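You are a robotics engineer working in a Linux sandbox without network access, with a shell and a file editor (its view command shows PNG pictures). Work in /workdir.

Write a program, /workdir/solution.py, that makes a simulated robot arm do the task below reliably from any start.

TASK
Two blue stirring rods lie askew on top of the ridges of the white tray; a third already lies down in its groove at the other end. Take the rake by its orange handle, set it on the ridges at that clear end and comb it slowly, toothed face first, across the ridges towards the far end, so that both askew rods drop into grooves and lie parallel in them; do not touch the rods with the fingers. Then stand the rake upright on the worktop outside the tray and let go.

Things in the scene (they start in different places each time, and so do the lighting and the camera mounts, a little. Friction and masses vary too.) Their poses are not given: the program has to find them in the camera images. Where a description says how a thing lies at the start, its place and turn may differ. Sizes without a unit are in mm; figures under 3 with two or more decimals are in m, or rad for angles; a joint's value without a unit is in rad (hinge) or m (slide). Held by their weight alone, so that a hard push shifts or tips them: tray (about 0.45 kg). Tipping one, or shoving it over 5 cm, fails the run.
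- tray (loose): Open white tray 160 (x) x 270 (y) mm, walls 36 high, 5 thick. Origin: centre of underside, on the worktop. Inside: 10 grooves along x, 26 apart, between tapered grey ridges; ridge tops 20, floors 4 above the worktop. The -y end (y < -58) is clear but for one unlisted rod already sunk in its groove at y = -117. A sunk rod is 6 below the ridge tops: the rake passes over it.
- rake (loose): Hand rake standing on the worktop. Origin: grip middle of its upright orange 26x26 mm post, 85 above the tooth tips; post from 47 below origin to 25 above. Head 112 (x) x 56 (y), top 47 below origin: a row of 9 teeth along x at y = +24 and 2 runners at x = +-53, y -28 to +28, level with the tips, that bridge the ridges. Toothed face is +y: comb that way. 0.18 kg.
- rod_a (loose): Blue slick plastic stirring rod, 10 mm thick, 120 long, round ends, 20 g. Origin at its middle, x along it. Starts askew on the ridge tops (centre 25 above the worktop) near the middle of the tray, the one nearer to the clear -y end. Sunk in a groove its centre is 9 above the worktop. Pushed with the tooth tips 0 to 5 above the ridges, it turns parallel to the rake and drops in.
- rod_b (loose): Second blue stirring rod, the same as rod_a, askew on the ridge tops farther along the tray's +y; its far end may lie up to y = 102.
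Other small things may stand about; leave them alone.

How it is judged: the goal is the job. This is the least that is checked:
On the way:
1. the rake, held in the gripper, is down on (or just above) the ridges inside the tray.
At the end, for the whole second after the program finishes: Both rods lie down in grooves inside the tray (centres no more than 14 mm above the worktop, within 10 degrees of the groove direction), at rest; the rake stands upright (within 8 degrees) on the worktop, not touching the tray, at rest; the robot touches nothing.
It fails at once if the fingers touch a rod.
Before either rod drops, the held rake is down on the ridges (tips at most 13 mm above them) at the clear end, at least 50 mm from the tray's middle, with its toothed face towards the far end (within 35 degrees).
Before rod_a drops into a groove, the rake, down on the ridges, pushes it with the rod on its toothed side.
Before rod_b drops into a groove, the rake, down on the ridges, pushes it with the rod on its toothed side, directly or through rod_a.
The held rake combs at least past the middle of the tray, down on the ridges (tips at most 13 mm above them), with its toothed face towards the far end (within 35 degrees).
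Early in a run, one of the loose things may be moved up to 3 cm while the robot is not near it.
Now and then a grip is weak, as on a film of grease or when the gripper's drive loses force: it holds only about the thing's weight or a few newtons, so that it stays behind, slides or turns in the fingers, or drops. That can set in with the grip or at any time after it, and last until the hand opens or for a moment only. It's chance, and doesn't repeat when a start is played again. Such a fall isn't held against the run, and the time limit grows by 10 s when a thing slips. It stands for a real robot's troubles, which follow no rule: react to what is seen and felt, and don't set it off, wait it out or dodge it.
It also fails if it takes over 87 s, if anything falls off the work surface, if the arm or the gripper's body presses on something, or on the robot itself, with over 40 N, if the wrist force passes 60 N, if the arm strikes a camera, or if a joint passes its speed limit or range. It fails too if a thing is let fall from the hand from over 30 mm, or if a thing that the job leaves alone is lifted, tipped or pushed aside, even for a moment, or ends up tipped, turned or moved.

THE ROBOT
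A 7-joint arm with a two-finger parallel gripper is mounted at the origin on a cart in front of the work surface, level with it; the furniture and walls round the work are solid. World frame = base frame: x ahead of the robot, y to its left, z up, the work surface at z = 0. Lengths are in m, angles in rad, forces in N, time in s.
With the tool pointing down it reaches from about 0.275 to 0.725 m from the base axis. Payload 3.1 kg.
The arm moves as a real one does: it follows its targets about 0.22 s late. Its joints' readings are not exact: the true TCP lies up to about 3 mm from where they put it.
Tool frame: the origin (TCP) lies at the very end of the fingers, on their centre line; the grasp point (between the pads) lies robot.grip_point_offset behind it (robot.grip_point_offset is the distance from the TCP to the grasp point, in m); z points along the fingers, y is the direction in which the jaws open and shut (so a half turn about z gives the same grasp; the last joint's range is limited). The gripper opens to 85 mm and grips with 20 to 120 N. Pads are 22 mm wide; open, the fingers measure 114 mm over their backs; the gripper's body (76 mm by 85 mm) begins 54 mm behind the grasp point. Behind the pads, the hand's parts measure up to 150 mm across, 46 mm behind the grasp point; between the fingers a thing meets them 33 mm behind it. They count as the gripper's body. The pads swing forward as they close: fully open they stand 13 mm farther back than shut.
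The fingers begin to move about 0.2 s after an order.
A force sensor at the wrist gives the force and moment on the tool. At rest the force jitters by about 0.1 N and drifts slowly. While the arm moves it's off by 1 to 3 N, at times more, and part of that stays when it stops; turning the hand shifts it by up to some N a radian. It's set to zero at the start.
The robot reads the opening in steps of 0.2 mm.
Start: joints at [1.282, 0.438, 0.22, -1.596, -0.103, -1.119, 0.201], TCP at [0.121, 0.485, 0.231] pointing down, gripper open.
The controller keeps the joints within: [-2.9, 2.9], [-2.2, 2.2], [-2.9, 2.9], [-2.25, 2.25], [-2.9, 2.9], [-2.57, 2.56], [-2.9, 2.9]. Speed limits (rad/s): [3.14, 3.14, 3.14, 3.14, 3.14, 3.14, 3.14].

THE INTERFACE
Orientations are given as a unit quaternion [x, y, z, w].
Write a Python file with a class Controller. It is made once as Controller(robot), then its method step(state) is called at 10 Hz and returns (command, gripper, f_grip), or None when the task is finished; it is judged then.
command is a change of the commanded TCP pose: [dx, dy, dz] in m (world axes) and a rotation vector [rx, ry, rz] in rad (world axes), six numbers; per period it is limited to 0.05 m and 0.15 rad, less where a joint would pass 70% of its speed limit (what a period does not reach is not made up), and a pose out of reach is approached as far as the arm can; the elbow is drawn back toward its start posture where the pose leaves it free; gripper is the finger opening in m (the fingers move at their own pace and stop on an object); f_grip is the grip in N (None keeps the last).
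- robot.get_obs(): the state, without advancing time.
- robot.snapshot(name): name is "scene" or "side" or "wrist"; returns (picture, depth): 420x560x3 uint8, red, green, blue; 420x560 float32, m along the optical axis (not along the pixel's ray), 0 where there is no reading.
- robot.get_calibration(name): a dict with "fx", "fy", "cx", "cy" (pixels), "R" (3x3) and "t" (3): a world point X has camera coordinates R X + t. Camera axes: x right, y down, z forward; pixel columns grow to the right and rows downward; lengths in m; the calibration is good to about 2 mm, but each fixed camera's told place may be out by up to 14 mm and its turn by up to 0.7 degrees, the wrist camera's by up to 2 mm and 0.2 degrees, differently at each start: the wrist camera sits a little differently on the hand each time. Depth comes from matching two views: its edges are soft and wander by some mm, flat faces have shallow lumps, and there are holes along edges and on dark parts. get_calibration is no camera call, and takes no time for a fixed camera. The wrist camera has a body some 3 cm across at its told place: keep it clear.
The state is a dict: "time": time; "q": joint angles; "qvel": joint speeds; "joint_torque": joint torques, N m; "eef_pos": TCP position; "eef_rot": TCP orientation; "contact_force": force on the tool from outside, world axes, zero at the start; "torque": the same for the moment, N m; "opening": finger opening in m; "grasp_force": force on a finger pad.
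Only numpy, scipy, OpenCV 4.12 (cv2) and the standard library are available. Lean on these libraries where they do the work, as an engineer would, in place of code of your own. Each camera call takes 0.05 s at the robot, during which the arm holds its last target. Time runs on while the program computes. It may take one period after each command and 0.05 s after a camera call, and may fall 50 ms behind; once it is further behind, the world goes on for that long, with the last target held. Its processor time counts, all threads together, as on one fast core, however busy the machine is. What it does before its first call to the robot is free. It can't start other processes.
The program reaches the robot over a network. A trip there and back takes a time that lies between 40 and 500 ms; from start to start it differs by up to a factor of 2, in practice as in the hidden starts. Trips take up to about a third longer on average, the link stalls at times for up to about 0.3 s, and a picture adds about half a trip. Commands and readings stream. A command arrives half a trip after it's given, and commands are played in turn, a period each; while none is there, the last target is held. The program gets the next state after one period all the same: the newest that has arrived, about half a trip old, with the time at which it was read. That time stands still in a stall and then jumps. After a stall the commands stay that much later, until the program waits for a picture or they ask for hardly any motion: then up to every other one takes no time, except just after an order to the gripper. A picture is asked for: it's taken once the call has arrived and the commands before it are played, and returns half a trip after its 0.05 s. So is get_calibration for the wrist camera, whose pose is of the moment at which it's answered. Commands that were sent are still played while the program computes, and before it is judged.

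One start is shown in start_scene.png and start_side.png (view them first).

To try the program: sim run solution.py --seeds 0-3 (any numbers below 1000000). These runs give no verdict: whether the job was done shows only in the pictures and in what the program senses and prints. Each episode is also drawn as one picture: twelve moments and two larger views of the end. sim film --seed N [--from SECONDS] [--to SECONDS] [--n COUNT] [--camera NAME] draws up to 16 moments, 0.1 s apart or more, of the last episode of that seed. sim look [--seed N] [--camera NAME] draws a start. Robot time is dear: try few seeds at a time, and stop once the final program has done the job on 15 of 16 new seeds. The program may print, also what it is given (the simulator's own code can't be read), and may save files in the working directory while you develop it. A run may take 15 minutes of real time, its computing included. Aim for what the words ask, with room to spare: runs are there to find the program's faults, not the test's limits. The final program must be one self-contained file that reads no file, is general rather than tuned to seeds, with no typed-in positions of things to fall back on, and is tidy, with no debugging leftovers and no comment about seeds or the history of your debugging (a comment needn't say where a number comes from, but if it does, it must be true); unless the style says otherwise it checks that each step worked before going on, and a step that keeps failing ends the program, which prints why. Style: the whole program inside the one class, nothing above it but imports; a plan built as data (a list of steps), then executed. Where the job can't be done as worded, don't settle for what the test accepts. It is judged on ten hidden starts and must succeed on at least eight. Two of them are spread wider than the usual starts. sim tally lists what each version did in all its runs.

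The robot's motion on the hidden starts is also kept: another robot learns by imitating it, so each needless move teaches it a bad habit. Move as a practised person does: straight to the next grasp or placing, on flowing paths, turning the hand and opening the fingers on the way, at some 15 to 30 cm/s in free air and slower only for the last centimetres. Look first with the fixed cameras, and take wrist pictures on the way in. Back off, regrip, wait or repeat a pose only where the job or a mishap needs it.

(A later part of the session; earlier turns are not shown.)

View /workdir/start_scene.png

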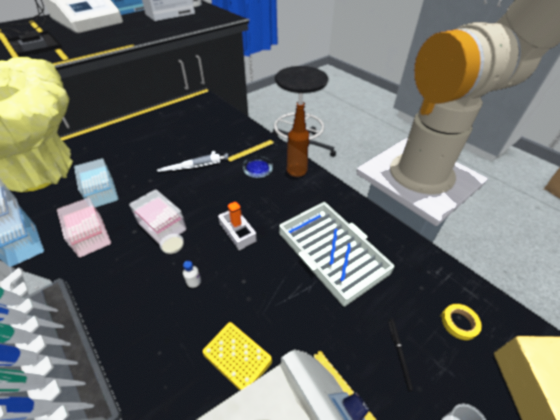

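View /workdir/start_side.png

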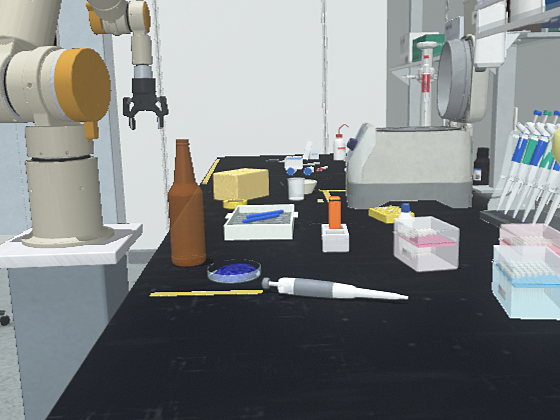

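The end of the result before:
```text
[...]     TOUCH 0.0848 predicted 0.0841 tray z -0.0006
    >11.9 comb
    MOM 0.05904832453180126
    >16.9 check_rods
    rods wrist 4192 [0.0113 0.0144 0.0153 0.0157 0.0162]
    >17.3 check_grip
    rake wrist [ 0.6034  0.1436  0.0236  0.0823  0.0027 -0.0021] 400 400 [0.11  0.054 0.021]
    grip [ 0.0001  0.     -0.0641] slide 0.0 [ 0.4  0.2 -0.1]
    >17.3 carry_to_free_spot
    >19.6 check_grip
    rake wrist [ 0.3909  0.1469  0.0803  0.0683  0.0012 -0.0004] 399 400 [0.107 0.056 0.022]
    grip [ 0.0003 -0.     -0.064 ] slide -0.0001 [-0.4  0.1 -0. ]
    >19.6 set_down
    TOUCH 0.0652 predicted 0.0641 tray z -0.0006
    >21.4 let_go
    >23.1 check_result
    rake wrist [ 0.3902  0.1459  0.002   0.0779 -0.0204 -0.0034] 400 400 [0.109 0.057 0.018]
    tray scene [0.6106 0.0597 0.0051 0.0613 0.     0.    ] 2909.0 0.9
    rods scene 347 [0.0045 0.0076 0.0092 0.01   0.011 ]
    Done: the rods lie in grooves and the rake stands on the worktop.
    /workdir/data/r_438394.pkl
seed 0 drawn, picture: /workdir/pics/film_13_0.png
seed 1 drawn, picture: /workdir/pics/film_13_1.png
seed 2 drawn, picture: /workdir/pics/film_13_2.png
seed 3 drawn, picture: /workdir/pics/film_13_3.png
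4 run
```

```bash
cd /workdir; awk '$1>7&&$1<8.9 || $1>12&&$1<14.6 || $1>17.6&&$1<23' data/live_434854.txt; echo; awk '$1>11.8&&$1<17' data/live_453320.txt; echo; awk '$1>5.8&&$1<7.6 || $1>11.3&&$1<12.8|| $1>21&&$1<22.2' data/live_438394.txt; sim film --seed 0 --from 12.5 --to 22 --camera wrist
```

```text
 7.10 grasp          [ 570.9  -352.11   64.24] [ 570.7  -352.45   89.6 ] [0.2 0.5 0.5] 58.0 0.0 [-0.01 -0.    0.02]
 7.18 grasp          [ 570.9  -352.11   64.24] [ 570.7  -352.52   81.42] [-0.2  0.4  0.4] 58.0 0.0 [-0.   -0.02  0.02]
 7.30 grasp          [ 570.9  -352.11   64.24] [ 570.24 -352.33   71.55] [ 0.1 -0.2 -0.6] 58.0 0.0 [-0.02 -0.02  0.  ]
 7.40 grasp          [ 570.9  -352.11   64.24] [ 570.24 -352.15   66.95] [0.1 0.  0. ] 58.0 0.0 [-0.01 -0.01  0.02]
 7.48 grasp          [ 570.9  -352.11   64.24] [ 570.56 -352.38   65.72] [ 0.4  0.1 -0.2] 58.0 0.0 [-0.02 -0.02  0.01]
 7.61 grasp          [ 570.9  -352.11   64.24] [ 570.83 -352.63   65.12] [ 0.3  0.1 -0.1] 58.0 0.0 [-0.02 -0.02 -0.01]
 7.68 grasp          [ 570.9  -352.11   64.24] [ 570.73 -352.52   64.68] [ 0.1  0.  -0.1] 52.1 0.0 [-0.   -0.03  0.  ]
 7.80 grasp          [ 570.9  -352.11   64.24] [ 570.59 -352.41   64.17] [ 0.6  0.4 -0.1] 34.8 0.0 [-0.02 -0.03  0.  ]
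 7.89 grasp          [ 570.9  -352.11   64.24] [ 570.63 -352.49   64.03] [ 1.5 -0.2 -0.9] 25.7 28.2 [-0.07 -0.16  0.  ]
 8.00 grasp          [ 570.9  -352.11   64.24] [ 570.61 -352.5    63.95] [-0.2  1.2  6.9] 25.7 29.1 [ 0.14 -0.07  0.  ]
 8.10 carry_to_tray  [ 570.9 -352.1   67.9] [ 570.61 -352.51   63.92] [-0.5  2.1 10.6] 25.7 29.5 [ 0.29  0.02 -0.  ]
 8.19 carry_to_tray  [ 570.89 -351.97   75.67] [ 570.62 -352.52   63.9 ] [-1.3  2.7 14.5] 25.7 30.0 [ 0.47  0.17 -0.01]
 8.30 carry_to_tray  [ 570.86 -351.36   89.73] [ 570.63 -352.54   63.88] [-1.9  3.6 18. ] 25.7 30.5 [ 0.67  0.3  -0.02]
 8.39 carry_to_tray  [ 570.76 -349.27  109.4 ] [ 570.54 -352.23   62.17] [ 1.5 -0.8  2.3] 25.7 28.6 [-0.23 -0.49 -0.01]
 8.51 carry_to_tray  [ 570.52 -344.34  128.86] [ 570.12 -351.71   61.84] [-0.6  0.3  1.9] 25.9 22.7 [-0.04  0.06 -0.01]
 8.57 carry_to_tray  [ 570.14 -336.46  140.82] [ 570.36 -351.58   62.17] [ 0.5  0.  -2.9] 25.9 20.6 [-0.03 -0.08 -0.  ]
 8.70 carry_to_tray  [ 569.65 -326.32  143.98] [ 568.87 -350.68   70.63] [ 0.  -0.4 -2.8] 25.7 24.8 [-0.   -0.02 -0.02]
 8.81 carry_to_tray  [ 568.95 -311.86  143.98] [ 568.04 -350.75   84.63] [ 0.2  0.3 -4. ] 25.7 24.8 [-0.01  0.01  0.01]
12.05 set_down       [563.68 -47.36  87.92] [563.34 -49.29 101.37] [ 0.5 -0.7 -2.9] 25.7 24.9 [-0.04 -0.03 -0.02]
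12.14 set_down       [563.68 -47.36  87.72] [563.07 -49.19  94.7 ] [ 0.8 -0.9 -3. ] 25.7 24.9 [-0.05 -0.02 -0.01]
12.25 set_down       [563.68 -47.36  87.52] [563.06 -49.13  90.5 ] [ 0.6 -0.3 -2.5] 25.7 24.8 [-0.04 -0.01 -0.01]
12.32 set_down       [563.68 -47.36  87.32] [563.41 -49.16  89.5 ] [ 0.3 -0.4 -2.3] 25.7 24.8 [-0.04 -0.03  0.  ]
12.43 set_down       [563.68 -47.36  87.12] [563.65 -49.17  88.69] [ 0.5 -0.4 -2.3] 25.7 24.8 [-0.02 -0.03 -0.01]
12.54 set_down       [563.68 -47.36  86.92] [563.29 -49.08  87.57] [ 0.3 -0.4 -0.3] 25.7 25.0 [-0.03 -0.04 -0.  ]
12.63 set_down       [563.68 -47.36  87.76] [563.31 -49.14  87.26] [-1.7  0.8  7.7] 25.7 26.0 [0.17 0.12 0.  ]
12.73 comb           [563.68 -47.36  89.76] [563.36 -49.16  87.06] [-3.7  2.2 18. ] 25.7 27.4 [ 0.49  0.49 -0.01]
12.84 comb           [563.68 -47.36  89.76] [563.42 -49.18  86.9 ] [-5.6  3.8 29.2] 25.7 28.8 [0.78 0.86 0.01]
12.94 comb           [564.36 -44.9   89.76] [563.46 -49.18  86.83] [-6.7  4.5 33.6] 25.7 29.4 [ 0.94  1.07 -0.01]
13.04 comb           [565.41 -41.11  89.76] [563.46 -49.17  86.84] [-6.4  4.3 32.9] 25.7 29.5 [0.89 1.04 0.  ]
13.13 comb           [566.46 -37.33  89.76] [563.45 -49.17  86.9 ] [-5.3  3.3 26.8] 25.7 28.8 [ 0.67  0.83 -0.01]
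13.25 comb           [567.51 -33.54  89.76] [563.42 -49.16  87.06] [-3.5  1.6 16.3] 25.7 27.4 [0.34 0.5  0.01]
13.35 comb           [568.56 -29.76  89.76] [563.44 -49.08  87.13] [-2.8  0.  12.7] 25.7 26.8 [-0.04  0.39  0.01]
13.45 comb           [569.61 -25.97  89.76] [563.94 -48.58  87.16] [-2.6 -2.4 10.1] 25.7 26.3 [-0.76  0.36 -0.12]
13.54 comb           [570.66 -22.19  89.76] [564.74 -47.71  87.15] [-2.1 -3.4 10. ] 25.7 26.3 [-1.    0.28 -0.12]
13.64 comb           [571.71 -18.4   89.76] [565.55 -46.58  87.11] [-2.  -4.6 10.8] 25.7 26.5 [-1.17  0.34 -0.11]
13.73 comb           [572.76 -14.62  89.76] [566.33 -44.77  87.1 ] [-0.4 -6.4 10.6] 25.7 26.4 [-1.78  0.15 -0.12]
13.83 back_out       [572.29 -16.33  91.53] [566.91 -41.54  87.15] [-0.9 -7.3 12.4] 25.7 26.7 [-1.72  0.01 -0.06]
13.93 back_out       [571.1  -20.61  95.98] [567.4  -37.92  87.13] [-0.7 -7.3 13.6] 25.7 26.8 [-1.79 -0.05 -0.08]
14.02 back_out       [570.62 -22.33  97.76] [568.07 -34.68  87.17] [-1.  -6.6 11.6] 25.7 26.6 [-1.6   0.01 -0.09]
14.15 carry_to_tray  [570.62 -22.33 100.38] [569.61 -28.81  87.35] [-0.7 -4.6  8.7] 25.7 26.3 [-1.14 -0.03 -0.11]
14.24 carry_to_tray  [570.6  -22.41 108.16] [570.5  -24.94  87.4 ] [ 0.  -3.4  6.8] 25.7 26.1 [-0.72 -0.19 -0.11]
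14.32 carry_to_tray  [570.49 -22.81 121.16] [570.6  -23.59  87.37] [ 1.6 -2.7  5.3] 25.7 25.9 [-0.5  -0.54 -0.09]
14.43 carry_to_tray  [570.15 -24.04 135.4 ] [568.84 -21.58  88.49] [-0.3 -0.7 -3.3] 25.7 24.9 [-0.01  0.07 -0.02]
14.54 carry_to_tray  [569.55 -26.19 144.28] [569.46 -21.5   93.41] [ 0.6 -0.9 -2.3] 25.7 24.8 [-0.04 -0.02 -0.01]
17.71 set_down       [568.15 -36.09  86.32] [568.66 -36.99  87.94] [-0.  -1.3 -2.5] 25.7 24.9 [-0.07  0.01 -0.01]
17.82 set_down       [568.15 -36.09  86.12] [568.88 -35.7   87.56] [ 0.6 -0.9 -1.4] 25.7 24.9 [-0.1  -0.04 -0.01]
17.92 set_down       [568.15 -36.09  87.97] [569.01 -35.46  87.47] [ 0.  -1.1 -0.2] 25.7 25.1 [-0.19 -0.03 -0.05]
18.02 comb           [568.15 -36.09  89.97] [569.09 -35.43  87.34] [-0.5 -0.   2.5] 25.7 25.4 [0.08 0.02 0.01]
18.12 comb           [568.15 -36.09  89.97] [569.31 -35.71  87.27] [-0.6  0.8  4.8] 25.7 25.8 [0.25 0.03 0.04]
18.22 comb           [568.85 -33.64  89.97] [569.45 -35.98  87.21] [-0.8  1.3  7.5] 25.7 26.1 [0.45 0.12 0.06]
18.31 comb           [569.93 -29.86  89.97] [569.47 -36.    87.18] [-1.3  1.4  9.2] 25.7 26.2 [0.47 0.17 0.05]
18.38 comb           [571.02 -26.09  89.97] [569.49 -36.01  87.17] [-1.8  1.7  9.7] 25.7 26.4 [0.44 0.26 0.05]
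18.52 comb           [572.1  -22.31  89.97] [569.57 -36.02  87.15] [-2.6  0.8 11.3] 25.7 26.6 [0.26 0.45 0.05]
18.62 comb           [573.18 -18.54  89.97] [569.64 -36.02  87.14] [-2.4  0.2 10.6] 25.7 26.6 [0.06 0.39 0.02]
18.72 comb           [574.26 -14.76  89.97] [569.61 -35.9   87.16] [-1.  -0.6  9.6] 25.7 26.4 [-0.11  0.08  0.06]
18.82 comb           [575.35 -10.98  89.97] [569.63 -35.63  87.17] [ 0.4 -1.3  8.3] 25.7 26.2 [-0.29 -0.25  0.06]
18.89 comb           [576.43  -7.21  89.97] [569.58 -35.13  87.2 ] [ 1.5 -3.7  6.5] 25.7 26.0 [-0.87 -0.43 -0.08]
19.02 comb           [577.51  -3.43  89.97] [569.93 -30.91  87.5 ] [ 0.3 -3.2  0.2] 25.7 25.2 [-0.52 -0.09 -0.08]
19.10 comb           [578.59   0.34  89.97] [571.09 -25.6   88.09] [ 0.4 -0.9 -2.4] 25.7 24.8 [-0.03 -0.   -0.  ]
19.21 comb           [579.68   4.12  89.97] [573.66 -19.61  89.62] [ 0.3 -0.7 -2.1] 25.7 24.8 [-0.04 -0.06 -0.  ]
19.32 comb           [580.76   7.89  89.97] [575.24 -15.05  90.26] [ 0.4 -1.2 -2.6] 25.7 24.8 [-0.06 -0.03  0.  ]
19.43 comb           [581.84  11.67  89.97] [576.24 -10.6   90.01] [ 0.5 -0.7 -2.6] 25.7 24.9 [-0.04 -0.   -0.02]
19.51 comb           [582.92  15.45  89.97] [577.16  -7.33  89.95] [ 0.7 -1.1 -2.3] 25.7 24.9 [-0.03 -0.02 -0.01]
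19.62 comb           [584.01  19.22  89.97] [578.48  -2.91  90.  ] [ 0.7 -0.4 -2.3] 25.7 24.9 [-0.04 -0.02  0.  ]
19.73 comb           [585.09  23.    89.97] [579.58   0.87  90.02] [ 0.2 -0.9 -2.1] 25.7 24.9 [-0.04 -0.03 -0.  ]
19.81 comb           [586.17  26.77  89.97] [580.48   4.02  90.03] [ 0.7 -1.  -2.5] 25.7 24.9 [-0.05 -0.04 -0.01]
19.92 comb           [587.25  30.55  89.97] [581.66   8.1   90.03] [ 0.6 -1.2 -2.2] 25.7 24.9 [-0.03 -0.01 -0.01]
19.99 comb           [588.33  34.33  89.97] [582.48  10.93  90.03] [ 0.9 -0.9 -2.1] 25.7 24.9 [-0.06 -0.03 -0.  ]
20.10 comb           [589.42  38.1   89.97] [583.65  15.01  90.04] [ 0.6 -1.3 -2.3] 25.7 24.9 [-0.04 -0.02 -0.01]
20.23 comb           [590.5   41.88  89.97] [585.    19.72  90.04] [ 0.1 -0.9 -2.4] 25.7 24.9 [-0.05  0.    0.01]
20.31 comb           [591.58  45.65  89.97] [585.9   22.88  90.04] [ 0.5 -0.6 -2.5] 25.7 24.9 [-0.06 -0.02 -0.02]
20.43 comb           [592.66  49.43  89.97] [587.17  27.28  90.04] [ 0.7 -1.1 -2.5] 25.7 24.9 [-0.05 -0.02 -0.02]
20.49 comb           [593.75  53.2   89.97] [587.89  29.8   90.04] [ 0.2 -1.  -2.6] 25.7 24.9 [-0.05 -0.02 -0.01]
20.58 comb           [594.83  56.98  89.97] [588.88  33.26  90.04] [ 0.8 -0.8 -2.2] 25.7 24.9 [-0.05 -0.01  0.  ]
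20.71 comb           [595.91  60.76  89.97] [590.23  37.98  90.04] [ 0.7 -0.8 -2.9] 25.7 24.9 [-0.06 -0.02  0.  ]
20.82 comb           [596.99  64.53  89.97] [591.41  42.06  90.04] [ 0.3 -1.1 -2.4] 25.7 24.9 [-0.06 -0.01 -0.  ]
20.93 comb           [598.08  68.31  89.97] [592.58  46.14  90.04] [ 0.1 -1.1 -2.9] 25.7 24.9 [-0.09 -0.01 -0.  ]
21.01 comb           [599.16  72.08  89.97] [593.48  49.29  90.04] [ 0.1 -0.8 -2.4] 25.7 24.9 [-0.05 -0.03 -0.  ]
21.10 comb           [600.24  75.86  89.97] [594.47  52.74  90.04] [ 0.7 -0.9 -2. ] 25.7 24.9 [-0.08 -0.03 -0.01]
21.20 comb           [601.32  79.64  89.97] [595.55  56.53  90.04] [ 0.6 -1.  -1.9] 25.7 24.9 [-0.06 -0.02 -0.02]
21.32 comb           [602.41  83.41  89.97] [596.81  60.94  90.03] [ 0.2 -0.5 -2.7] 25.7 24.9 [-0.06 -0.04 -0.01]
21.38 comb           [603.49  87.19  89.97] [597.53  63.46  90.03] [ 0.3 -0.8 -2.4] 25.7 24.9 [-0.07 -0.03 -0.  ]
21.49 comb           [604.57  90.96  89.97] [598.7   67.55  90.03] [ 0.1 -0.8 -2.6] 25.7 24.9 [-0.07 -0.02  0.  ]
21.62 comb           [605.65  94.74  89.97] [600.06  72.27  90.03] [ 0.5 -0.8 -2.5] 25.7 24.9 [-0.06 -0.01 -0.01]
21.70 comb           [606.73  98.51  89.97] [600.96  75.42  90.03] [ 0.2 -1.2 -2.4] 25.7 24.9 [-0.06 -0.03  0.01]
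21.81 comb           [607.82 102.29  89.97] [602.13  79.51  90.03] [ 0.7 -0.8 -2.3] 25.7 24.9 [-0.06 -0.02 -0.  ]
21.92 comb           [608.9  106.07  89.97] [603.3   83.59  90.03] [ 0.5 -0.9 -1.5] 25.7 24.9 [-0.09 -0.01  0.  ]
22.01 comb           [609.98 109.84  89.97] [604.3   87.03  90.04] [ 0.5 -0.7 -2.1] 25.7 24.9 [-0.1  -0.01 -0.  ]
22.12 comb           [611.06 113.62  89.97] [605.47  91.14  90.03] [ 0.8 -1.3 -2.3] 25.7 24.9 [-0.07 -0.01  0.  ]
22.15 comb           [612.15 117.39  89.97] [605.83  92.4   90.03] [ 0.4 -0.9 -2.7] 25.7 24.9 [-0.07 -0.02  0.01]
22.15 comb           [613.23 121.17  89.97] [605.83  92.4   90.03] [ 0.4 -0.9 -2.7] 25.7 24.9 [-0.07 -0.02  0.01]
22.41 comb           [614.31 124.94  89.97] [608.62 102.24  90.02] [ 0.6 -0.8 -2.4] 25.7 24.9 [-0.04 -0.02 -0.01]
22.51 comb           [615.39 128.72  89.97] [609.68 105.97  90.  ] [ 0.5 -0.5 -2. ] 25.7 24.9 [-0.02 -0.04 -0.  ]
22.62 comb           [616.1  131.17  89.97] [610.42 108.7   90.  ] [ 0.1 -1.1 -2.1] 25.7 24.9 [-0.04 -0.02 -0.01]
22.69 comb           [616.1  131.17  89.97] [611.07 110.56  90.05] [ 0.3 -1.3 -2.1] 25.7 24.9 [-0.06 -0.01 -0.  ]
22.79 comb           [616.1  131.17  89.97] [612.16 114.17  90.08] [ 0.7 -0.8 -2.5] 25.7 24.9 [-0.03 -0.06 -0.02]
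22.92 comb           [616.1  131.17  89.97] [613.43 118.95  90.03] [ 0.4 -0.8 -1.9] 25.7 24.9 [-0.03 -0.01 -0.03]

11.86 set_down       [532.96 -72.39  83.18] [532.77 -72.31  82.68] [-0.4 -0.2  1.3] 25.7 24.2 [ 0.1   0.14 -0.  ]
11.97 comb           [532.96 -72.39  85.18] [532.91 -72.13  82.6 ] [-0.7 -1.2  4.6] 25.7 24.7 [-0.24  0.31  0.01]
12.07 comb           [532.96 -72.39  85.18] [533.05 -72.    82.54] [-1.4 -1.7  7.3] 25.7 25.1 [-0.35  0.44 -0.01]
12.17 comb           [533.56 -69.91  85.18] [533.07 -71.98  82.51] [-1.7 -1.3  8.3] 25.7 25.2 [-0.36  0.51 -0.  ]
12.28 comb           [534.48 -66.09  85.18] [533.19 -71.84  82.51] [-1.5 -2.3  8.6] 25.7 25.2 [-0.49  0.45  0.  ]
12.38 comb           [535.4  -62.27  85.18] [533.37 -71.52  82.51] [-1.1 -2.2  8.8] 25.7 25.2 [-0.56  0.39  0.01]
12.47 comb           [536.32 -58.46  85.18] [533.51 -71.24  82.5 ] [-1.2 -2.6  9.3] 25.7 25.3 [-0.59  0.4   0.01]
12.57 comb           [537.25 -54.64  85.18] [533.6  -71.02  82.49] [-0.8 -2.6  9.6] 25.7 25.4 [-0.64  0.39  0.03]
12.67 comb           [538.17 -50.82  85.18] [533.59 -70.44  82.51] [-0.2 -3.8  8.4] 25.7 25.2 [-0.79  0.12  0.06]
12.77 comb           [539.09 -47.    85.18] [533.65 -67.63  82.5 ] [-0.3 -3.6  8.3] 25.7 25.1 [-1.    0.17  0.03]
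12.86 comb           [540.01 -43.18  85.18] [533.83 -64.4   82.51] [-0.8 -4.4  9. ] 25.7 25.3 [-1.21  0.15 -0.02]
12.97 comb           [540.93 -39.36  85.18] [534.64 -59.9   82.7 ] [-0.8 -3.1  7.1] 25.7 25.1 [-0.52  0.08 -0.  ]
13.07 comb           [541.85 -35.55  85.18] [535.65 -55.07  82.65] [ 0.1 -1.6  2.3] 25.7 24.4 [-0.29 -0.01  0.  ]
13.16 comb           [542.77 -31.73  85.18] [536.19 -51.14  82.91] [-0.2 -0.6 -2.1] 25.7 23.9 [-0.02  0.03 -0.01]
13.27 comb           [543.69 -27.91  85.18] [538.24 -46.12  83.95] [-0.   0.6 -2. ] 25.7 23.9 [ 0.   -0.01  0.02]
13.38 comb           [544.61 -24.09  85.18] [539.89 -41.96  84.81] [ 0.2 -0.5 -2.4] 25.7 23.9 [-0.03  0.   -0.  ]
13.47 comb           [545.53 -20.27  85.18] [541.07 -38.34  85.39] [-0.3 -0.3 -1.9] 25.7 23.9 [-0.02  0.    0.01]
13.57 comb           [546.45 -16.45  85.18] [542.2  -34.15  85.47] [-0.3 -0.5 -2.4] 25.7 23.9 [-0.02 -0.01  0.01]
13.68 comb           [547.37 -12.63  85.18] [542.93 -30.3   85.2 ] [ 0.3 -0.5 -2.1] 25.7 24.3 [-0.01 -0.   -0.  ]
13.77 comb           [548.29  -8.82  85.18] [543.75 -26.8   85.11] [ 0.  -0.2 -2.6] 25.7 24.3 [-0.01 -0.    0.01]
13.88 comb           [549.22  -5.    85.18] [544.77 -22.67  85.11] [-0.2 -0.4 -2.4] 25.7 24.3 [ 0.01 -0.02 -0.01]
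13.96 comb           [550.14  -1.18  85.18] [545.53 -19.49  85.1 ] [-0.   0.2 -1.9] 25.7 24.3 [-0.03 -0.    0.01]
14.06 comb           [551.06   2.64  85.18] [546.45 -15.68  85.1 ] [-0.1 -0.6 -1.8] 25.7 24.3 [-0.02 -0.01  0.01]
14.18 comb           [551.98   6.46  85.18] [547.52 -11.22  85.09] [ 0.2 -0.3 -1.8] 25.7 24.3 [-0.01 -0.    0.  ]
14.26 comb           [552.9   10.28  85.18] [548.28  -8.04  85.09] [-0.1 -0.2 -2. ] 25.7 24.3 [-0.02  0.01  0.01]
14.37 comb           [553.82  14.09  85.18] [549.28  -3.91  85.09] [ 0.2 -0.4 -2.2] 25.7 24.3 [-0.01 -0.   -0.01]
14.47 comb           [554.74  17.91  85.18] [550.28   0.23  85.09] [-0.1 -0.5 -2. ] 25.7 24.3 [-0.02 -0.01  0.  ]
14.57 comb           [555.66  21.73  85.18] [551.19   4.05  85.09] [-0.4 -0.1 -1.8] 25.7 24.3 [-0.01 -0.   -0.  ]
14.68 comb           [556.58  25.55  85.18] [552.11   7.86  85.09] [ 0.  -0.1 -2.1] 25.7 24.3 [-0.02  0.   -0.01]
14.77 comb           [557.5   29.37  85.18] [552.96  11.36  85.09] [-0.2 -0.2 -2. ] 25.7 24.3 [-0.01  0.   -0.01]
14.87 comb           [558.42  33.19  85.18] [553.88  15.18  85.09] [ 0.  -0.5 -2.1] 25.7 24.3 [-0.02  0.    0.01]
14.95 comb           [559.34  37.    85.18] [554.65  18.37  85.09] [-0.4 -0.5 -2. ] 25.7 24.3 [-0.02 -0.   -0.  ]
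15.06 comb           [560.26  40.82  85.18] [555.64  22.5   85.09] [-0.4 -0.4 -1.7] 25.7 24.3 [-0.01  0.    0.01]
15.16 comb           [561.19  44.64  85.18] [556.56  26.32  85.08] [-0.5  0.  -1.9] 25.7 24.3 [-0.03 -0.01 -0.01]
15.27 comb           [562.11  48.46  85.18] [557.56  30.45  85.08] [-0.4 -0.4 -2.1] 25.7 24.3 [-0.01 -0.01 -0.01]
15.36 comb           [563.03  52.28  85.18] [558.4   33.95  85.08] [-0.3  0.1 -1.6] 25.7 24.3 [-0.02  0.01  0.01]
15.47 comb           [563.95  56.1   85.18] [559.4   38.09  85.08] [-0.3 -0.4 -1.4] 25.7 24.3 [-0.02 -0.   -0.02]
15.57 comb           [564.87  59.92  85.18] [560.4   42.23  85.08] [-0.5 -0.1 -1.7] 25.7 24.3 [-0.01 -0.01 -0.02]
15.68 comb           [565.79  63.73  85.18] [561.32  46.04  85.08] [ 0.2  0.1 -2. ] 25.7 24.3 [-0.03 -0.02  0.  ]
15.78 comb           [566.71  67.55  85.18] [562.24  49.84  85.08] [ 0.  -0.2 -2.1] 25.7 24.3 [-0.02 -0.01 -0.  ]
15.88 comb           [567.63  71.37  85.18] [563.16  53.67  85.08] [-0.4 -0.2 -1.8] 25.7 24.3 [-0.04  0.01 -0.  ]
15.97 comb           [568.55  75.19  85.18] [564.    57.17  85.08] [ 0.3 -0.8 -2. ] 25.7 24.3 [-0.04  0.   -0.  ]
16.07 comb           [569.47  79.01  85.18] [564.92  61.    85.08] [-0.1 -0.2 -1.9] 25.7 24.3 [-0.03 -0.01 -0.  ]
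16.16 comb           [570.39  82.83  85.18] [565.77  64.49  85.08] [-0.4 -0.4 -2.2] 25.7 24.3 [-0.03 -0.    0.01]
16.27 comb           [571.31  86.64  85.18] [566.76  68.64  85.08] [ 0.2 -0.6 -2.2] 25.7 24.3 [-0.04 -0.02  0.02]
16.37 comb           [572.23  90.46  85.18] [567.68  72.45  85.08] [-0.  -0.6 -1.7] 25.7 24.3 [-0.04 -0.    0.01]
16.46 comb           [573.16  94.28  85.18] [568.52  75.96  85.07] [-0.3 -0.4 -2.4] 25.7 24.3 [-0.01 -0.    0.01]
16.57 comb           [573.75  96.76  85.18] [569.52  80.11  85.07] [ 0.  -0.8 -1.8] 25.7 24.3 [-0.    0.   -0.01]
16.67 comb           [573.75  96.76  85.18] [570.44  83.92  85.07] [-0.2 -0.3 -2.6] 25.7 24.3 [-0.03  0.    0.  ]
16.77 comb           [573.75  96.76  85.18] [571.36  87.73  85.07] [-0.4 -0.7 -2. ] 25.7 24.3 [-0.02 -0.02 -0.  ]
16.79 comb           [573.75  96.76  85.18] [571.59  88.69  85.07] [-0.2 -0.8 -2.2] 25.7 24.3 [-0.01  0.01 -0.02]
16.98 carry_to_free_ [573.74  96.77  88.05] [573.09  95.06  85.04] [ 0.1 -0.3 -2.1] 25.7 24.3 [ 0.01 -0.01  0.01]

 5.86 grasp          [ 436.32 -202.94   65.34] [ 436.09 -203.64   82.26] [-0.  -0.3 -0.3] 58.0 0.0 [-0.04 -0.01  0.  ]
 5.96 grasp          [ 436.32 -202.94   65.34] [ 435.68 -203.33   73.93] [ 0.3 -0.3 -0.4] 58.0 0.0 [-0.03  0.   -0.01]
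 6.06 grasp          [ 436.32 -202.94   65.34] [ 435.42 -203.15   68.68] [-0.4 -0.3 -0.1] 58.0 0.0 [-0.02  0.   -0.  ]
 6.17 grasp          [ 436.32 -202.94   65.34] [ 435.7  -203.28   66.57] [ 0.1  0.  -0.1] 58.0 0.0 [-0.02  0.    0.  ]
 6.25 grasp          [ 436.32 -202.94   65.34] [ 435.95 -203.39   66.08] [-0.2 -0.3  0.1] 58.0 0.0 [-0.04 -0.01  0.01]
 6.36 grasp          [ 436.32 -202.94   65.34] [ 435.89 -203.35   65.56] [ 0.2 -0.1 -0.3] 53.4 0.0 [-0.02 -0.   -0.01]
 6.43 grasp          [ 436.32 -202.94   65.34] [ 435.74 -203.28   65.24] [ 0.2 -0.1 -0.1] 42.2 0.0 [-0. -0.  0.]
 6.55 grasp          [ 436.32 -202.94   65.34] [ 435.43 -203.22   64.84] [-1.8  2.3 16.8] 25.9 24.4 [ 0.22 -0.16  0.01]
 6.67 grasp          [ 436.32 -202.94   65.34] [ 435.84 -203.43   64.83] [-0.7  2.7 16.3] 25.9 24.7 [ 0.23 -0.26  0.02]
 6.76 carry_to_tray  [ 436.33 -202.93   69.08] [ 435.88 -203.48   64.82] [-1.5  3.1 17.2] 25.9 25.0 [ 0.25 -0.14  0.04]
 6.87 carry_to_tray  [ 436.42 -202.84   77.42] [ 435.88 -203.49   64.78] [-2.5  4.6 26.3] 25.9 26.4 [ 0.56 -0.1   0.01]
 6.96 carry_to_tray  [ 436.43 -202.83   80.79] [ 435.87 -203.5    64.76] [-3.3  6.  33.4] 25.9 27.7 [0.83 0.01 0.03]
 7.06 carry_to_tray  [ 436.54 -202.72   88.94] [ 435.87 -203.49   64.77] [-3.4  5.3 30.7] 25.9 27.6 [0.7  0.05 0.03]
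 7.15 carry_to_tray  [ 437.14 -202.14  103.33] [ 436.04 -203.43   65.01] [ 1.3 -0.9 -2.3] 25.9 22.0 [-0.16 -0.11 -0.  ]
 7.26 carry_to_tray  [ 439.13 -200.19  121.93] [ 434.97 -202.49   69.11] [ 0.4 -0.3 -2.7] 25.9 21.9 [-0.04 -0.01  0.  ]
 7.32 carry_to_tray  [ 442.7  -196.68  135.61] [ 434.3  -202.44   72.57] [-0.4 -0.2 -2.8] 25.9 22.0 [-0.04  0.01 -0.  ]
 7.47 carry_to_tray  [ 447.62 -191.85  142.61] [ 432.56 -201.8    83.14] [-0.3  0.4 -3.3] 25.9 21.9 [-0.01  0.07  0.01]
 7.57 carry_to_tray  [ 454.35 -185.24  143.79] [ 435.09 -202.61   94.17] [ 0.8 -0.6 -2.4] 25.9 22.0 [-0.05 -0.05  0.01]
11.32 set_down       [615.44 -29.82  85.7 ] [616.22 -29.75 101.69] [-0.9 -0.5 -2.8] 25.9 21.9 [-0.03  0.02 -0.02]
11.41 set_down       [615.44 -29.82  85.5 ] [616.   -29.76  94.43] [ 0.  -0.  -2.8] 25.9 21.9 [-0.   -0.01  0.  ]
11.50 set_down       [615.44 -29.82  85.3 ] [615.82 -29.73  89.83] [-0.4 -0.1 -3. ] 25.9 21.9 [-0.02 -0.01 -0.01]
11.62 set_down       [615.44 -29.82  85.1 ] [616.26 -29.85  87.34] [ 0.  -0.2 -2.2] 25.9 21.9 [-0.02 -0.03 -0.02]
11.69 set_down       [615.44 -29.82  84.9 ] [615.9  -29.82  85.86] [-0.1 -0.1 -2.5] 25.9 21.9 [-0.03 -0.01 -0.01]
11.81 set_down       [615.44 -29.82  85.26] [616.03 -30.04  84.76] [-2.5  0.9 11.1] 25.9 23.7 [ 0.18 -0.07  0.04]
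11.93 comb           [615.44 -29.82  87.26] [616.29 -30.19  84.57] [-2.9  1.3 15.8] 25.9 24.2 [0.25 0.14 0.04]
12.03 comb           [615.44 -29.82  87.26] [616.32 -30.21  84.55] [-3.6  1.4 17. ] 25.9 24.4 [0.3  0.21 0.04]
12.12 comb           [615.25 -27.27  87.26] [616.33 -30.22  84.53] [-3.6  1.8 17.9] 25.9 24.5 [0.33 0.27 0.02]
12.21 comb           [614.95 -23.36  87.26] [616.32 -30.21  84.56] [-3.   1.4 15.4] 25.9 24.3 [0.23 0.13 0.05]
12.32 comb           [614.65 -19.44  87.26] [616.28 -30.19  84.75] [-0.5 -0.1  6.7] 25.9 23.2 [-0.02 -0.26  0.03]
12.42 comb           [614.35 -15.52  87.26] [616.22 -30.11  84.85] [ 0.8 -0.5  3.5] 25.9 22.8 [-0.13 -0.54  0.01]
12.52 comb           [614.06 -11.61  87.26] [615.56 -29.25  85.02] [ 0.5 -2.1  1.6] 25.9 22.5 [-0.43 -0.36 -0.05]
12.62 comb           [613.76  -7.69  87.26] [614.6  -25.88  85.43] [-0.2 -1.1 -1.4] 25.9 22.1 [-0.14 -0.07 -0.01]
12.72 comb           [613.46  -3.77  87.26] [614.5  -23.71  85.87] [-0.3 -0.2 -2.3] 25.9 21.9 [-0.01 -0.    0.01]
21.07 set_down       [390.33 147.87  64.71] [390.15 147.76  65.99] [-0.2 -0.3 -2.1] 25.9 22.1 [-0.02 -0.02 -0.01]
21.18 set_down       [390.33 147.87  64.51] [390.03 147.41  65.51] [-0.  -0.2 -2.4] 25.9 22.1 [-0.03 -0.01 -0.01]
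21.28 set_down       [390.33 147.87  65.7 ] [389.86 147.37  65.2 ] [-0.2 -0.4  1.3] 25.9 22.5 [-0.11 -0.19 -0.02]
21.37 let_go         [390.33 147.87  65.7 ] [389.81 147.39  65.11] [-0.1  0.3  6.7] 25.9 23.1 [-0.08 -0.3   0.01]
21.48 let_go         [390.33 147.87  65.7 ] [389.8  147.42  65.06] [-0.4  1.1 12.8] 25.9 23.9 [ 0.   -0.24  0.02]
21.59 let_go         [390.33 147.87  65.7 ] [389.78 147.41  65.05] [ 0.4  1.2 13.7] 25.9 24.1 [ 0.04 -0.38  0.  ]
21.68 let_go         [390.33 147.87  65.7 ] [389.76 147.39  65.07] [ 2.   1.1 11.5] 25.9 23.8 [ 0.06 -0.61  0.01]
21.78 let_go         [390.33 147.87  65.7 ] [388.57 147.    64.62] [-0.3 -0.4 -0.3] 30.5 0.0 [-0.03  0.03  0.01]
21.88 let_go         [390.33 147.87  68.15] [388.9  147.35  64.93] [ 0.4 -0.2  0.4] 44.1 0.0 [-0.   -0.02  0.01]
21.99 let_go         [390.33 147.87  75.51] [389.84 147.91  65.25] [-0.1 -0.1 -0.4] 57.8 0.0 [ 0.01 -0.01  0.01]
22.07 let_go         [390.33 147.87  87.76] [390.3  148.24  65.39] [-0.1 -0.3 -0.5] 58.0 0.0 [-0.03  0.01  0.01]
22.18 let_go         [390.33 147.87 104.93] [389.77 147.96  65.44] [-0.1 -0.4 -0.3] 58.0 0.0 [ 0.   -0.    0.01]
picture: /workdir/pics/part_0_0.png
```

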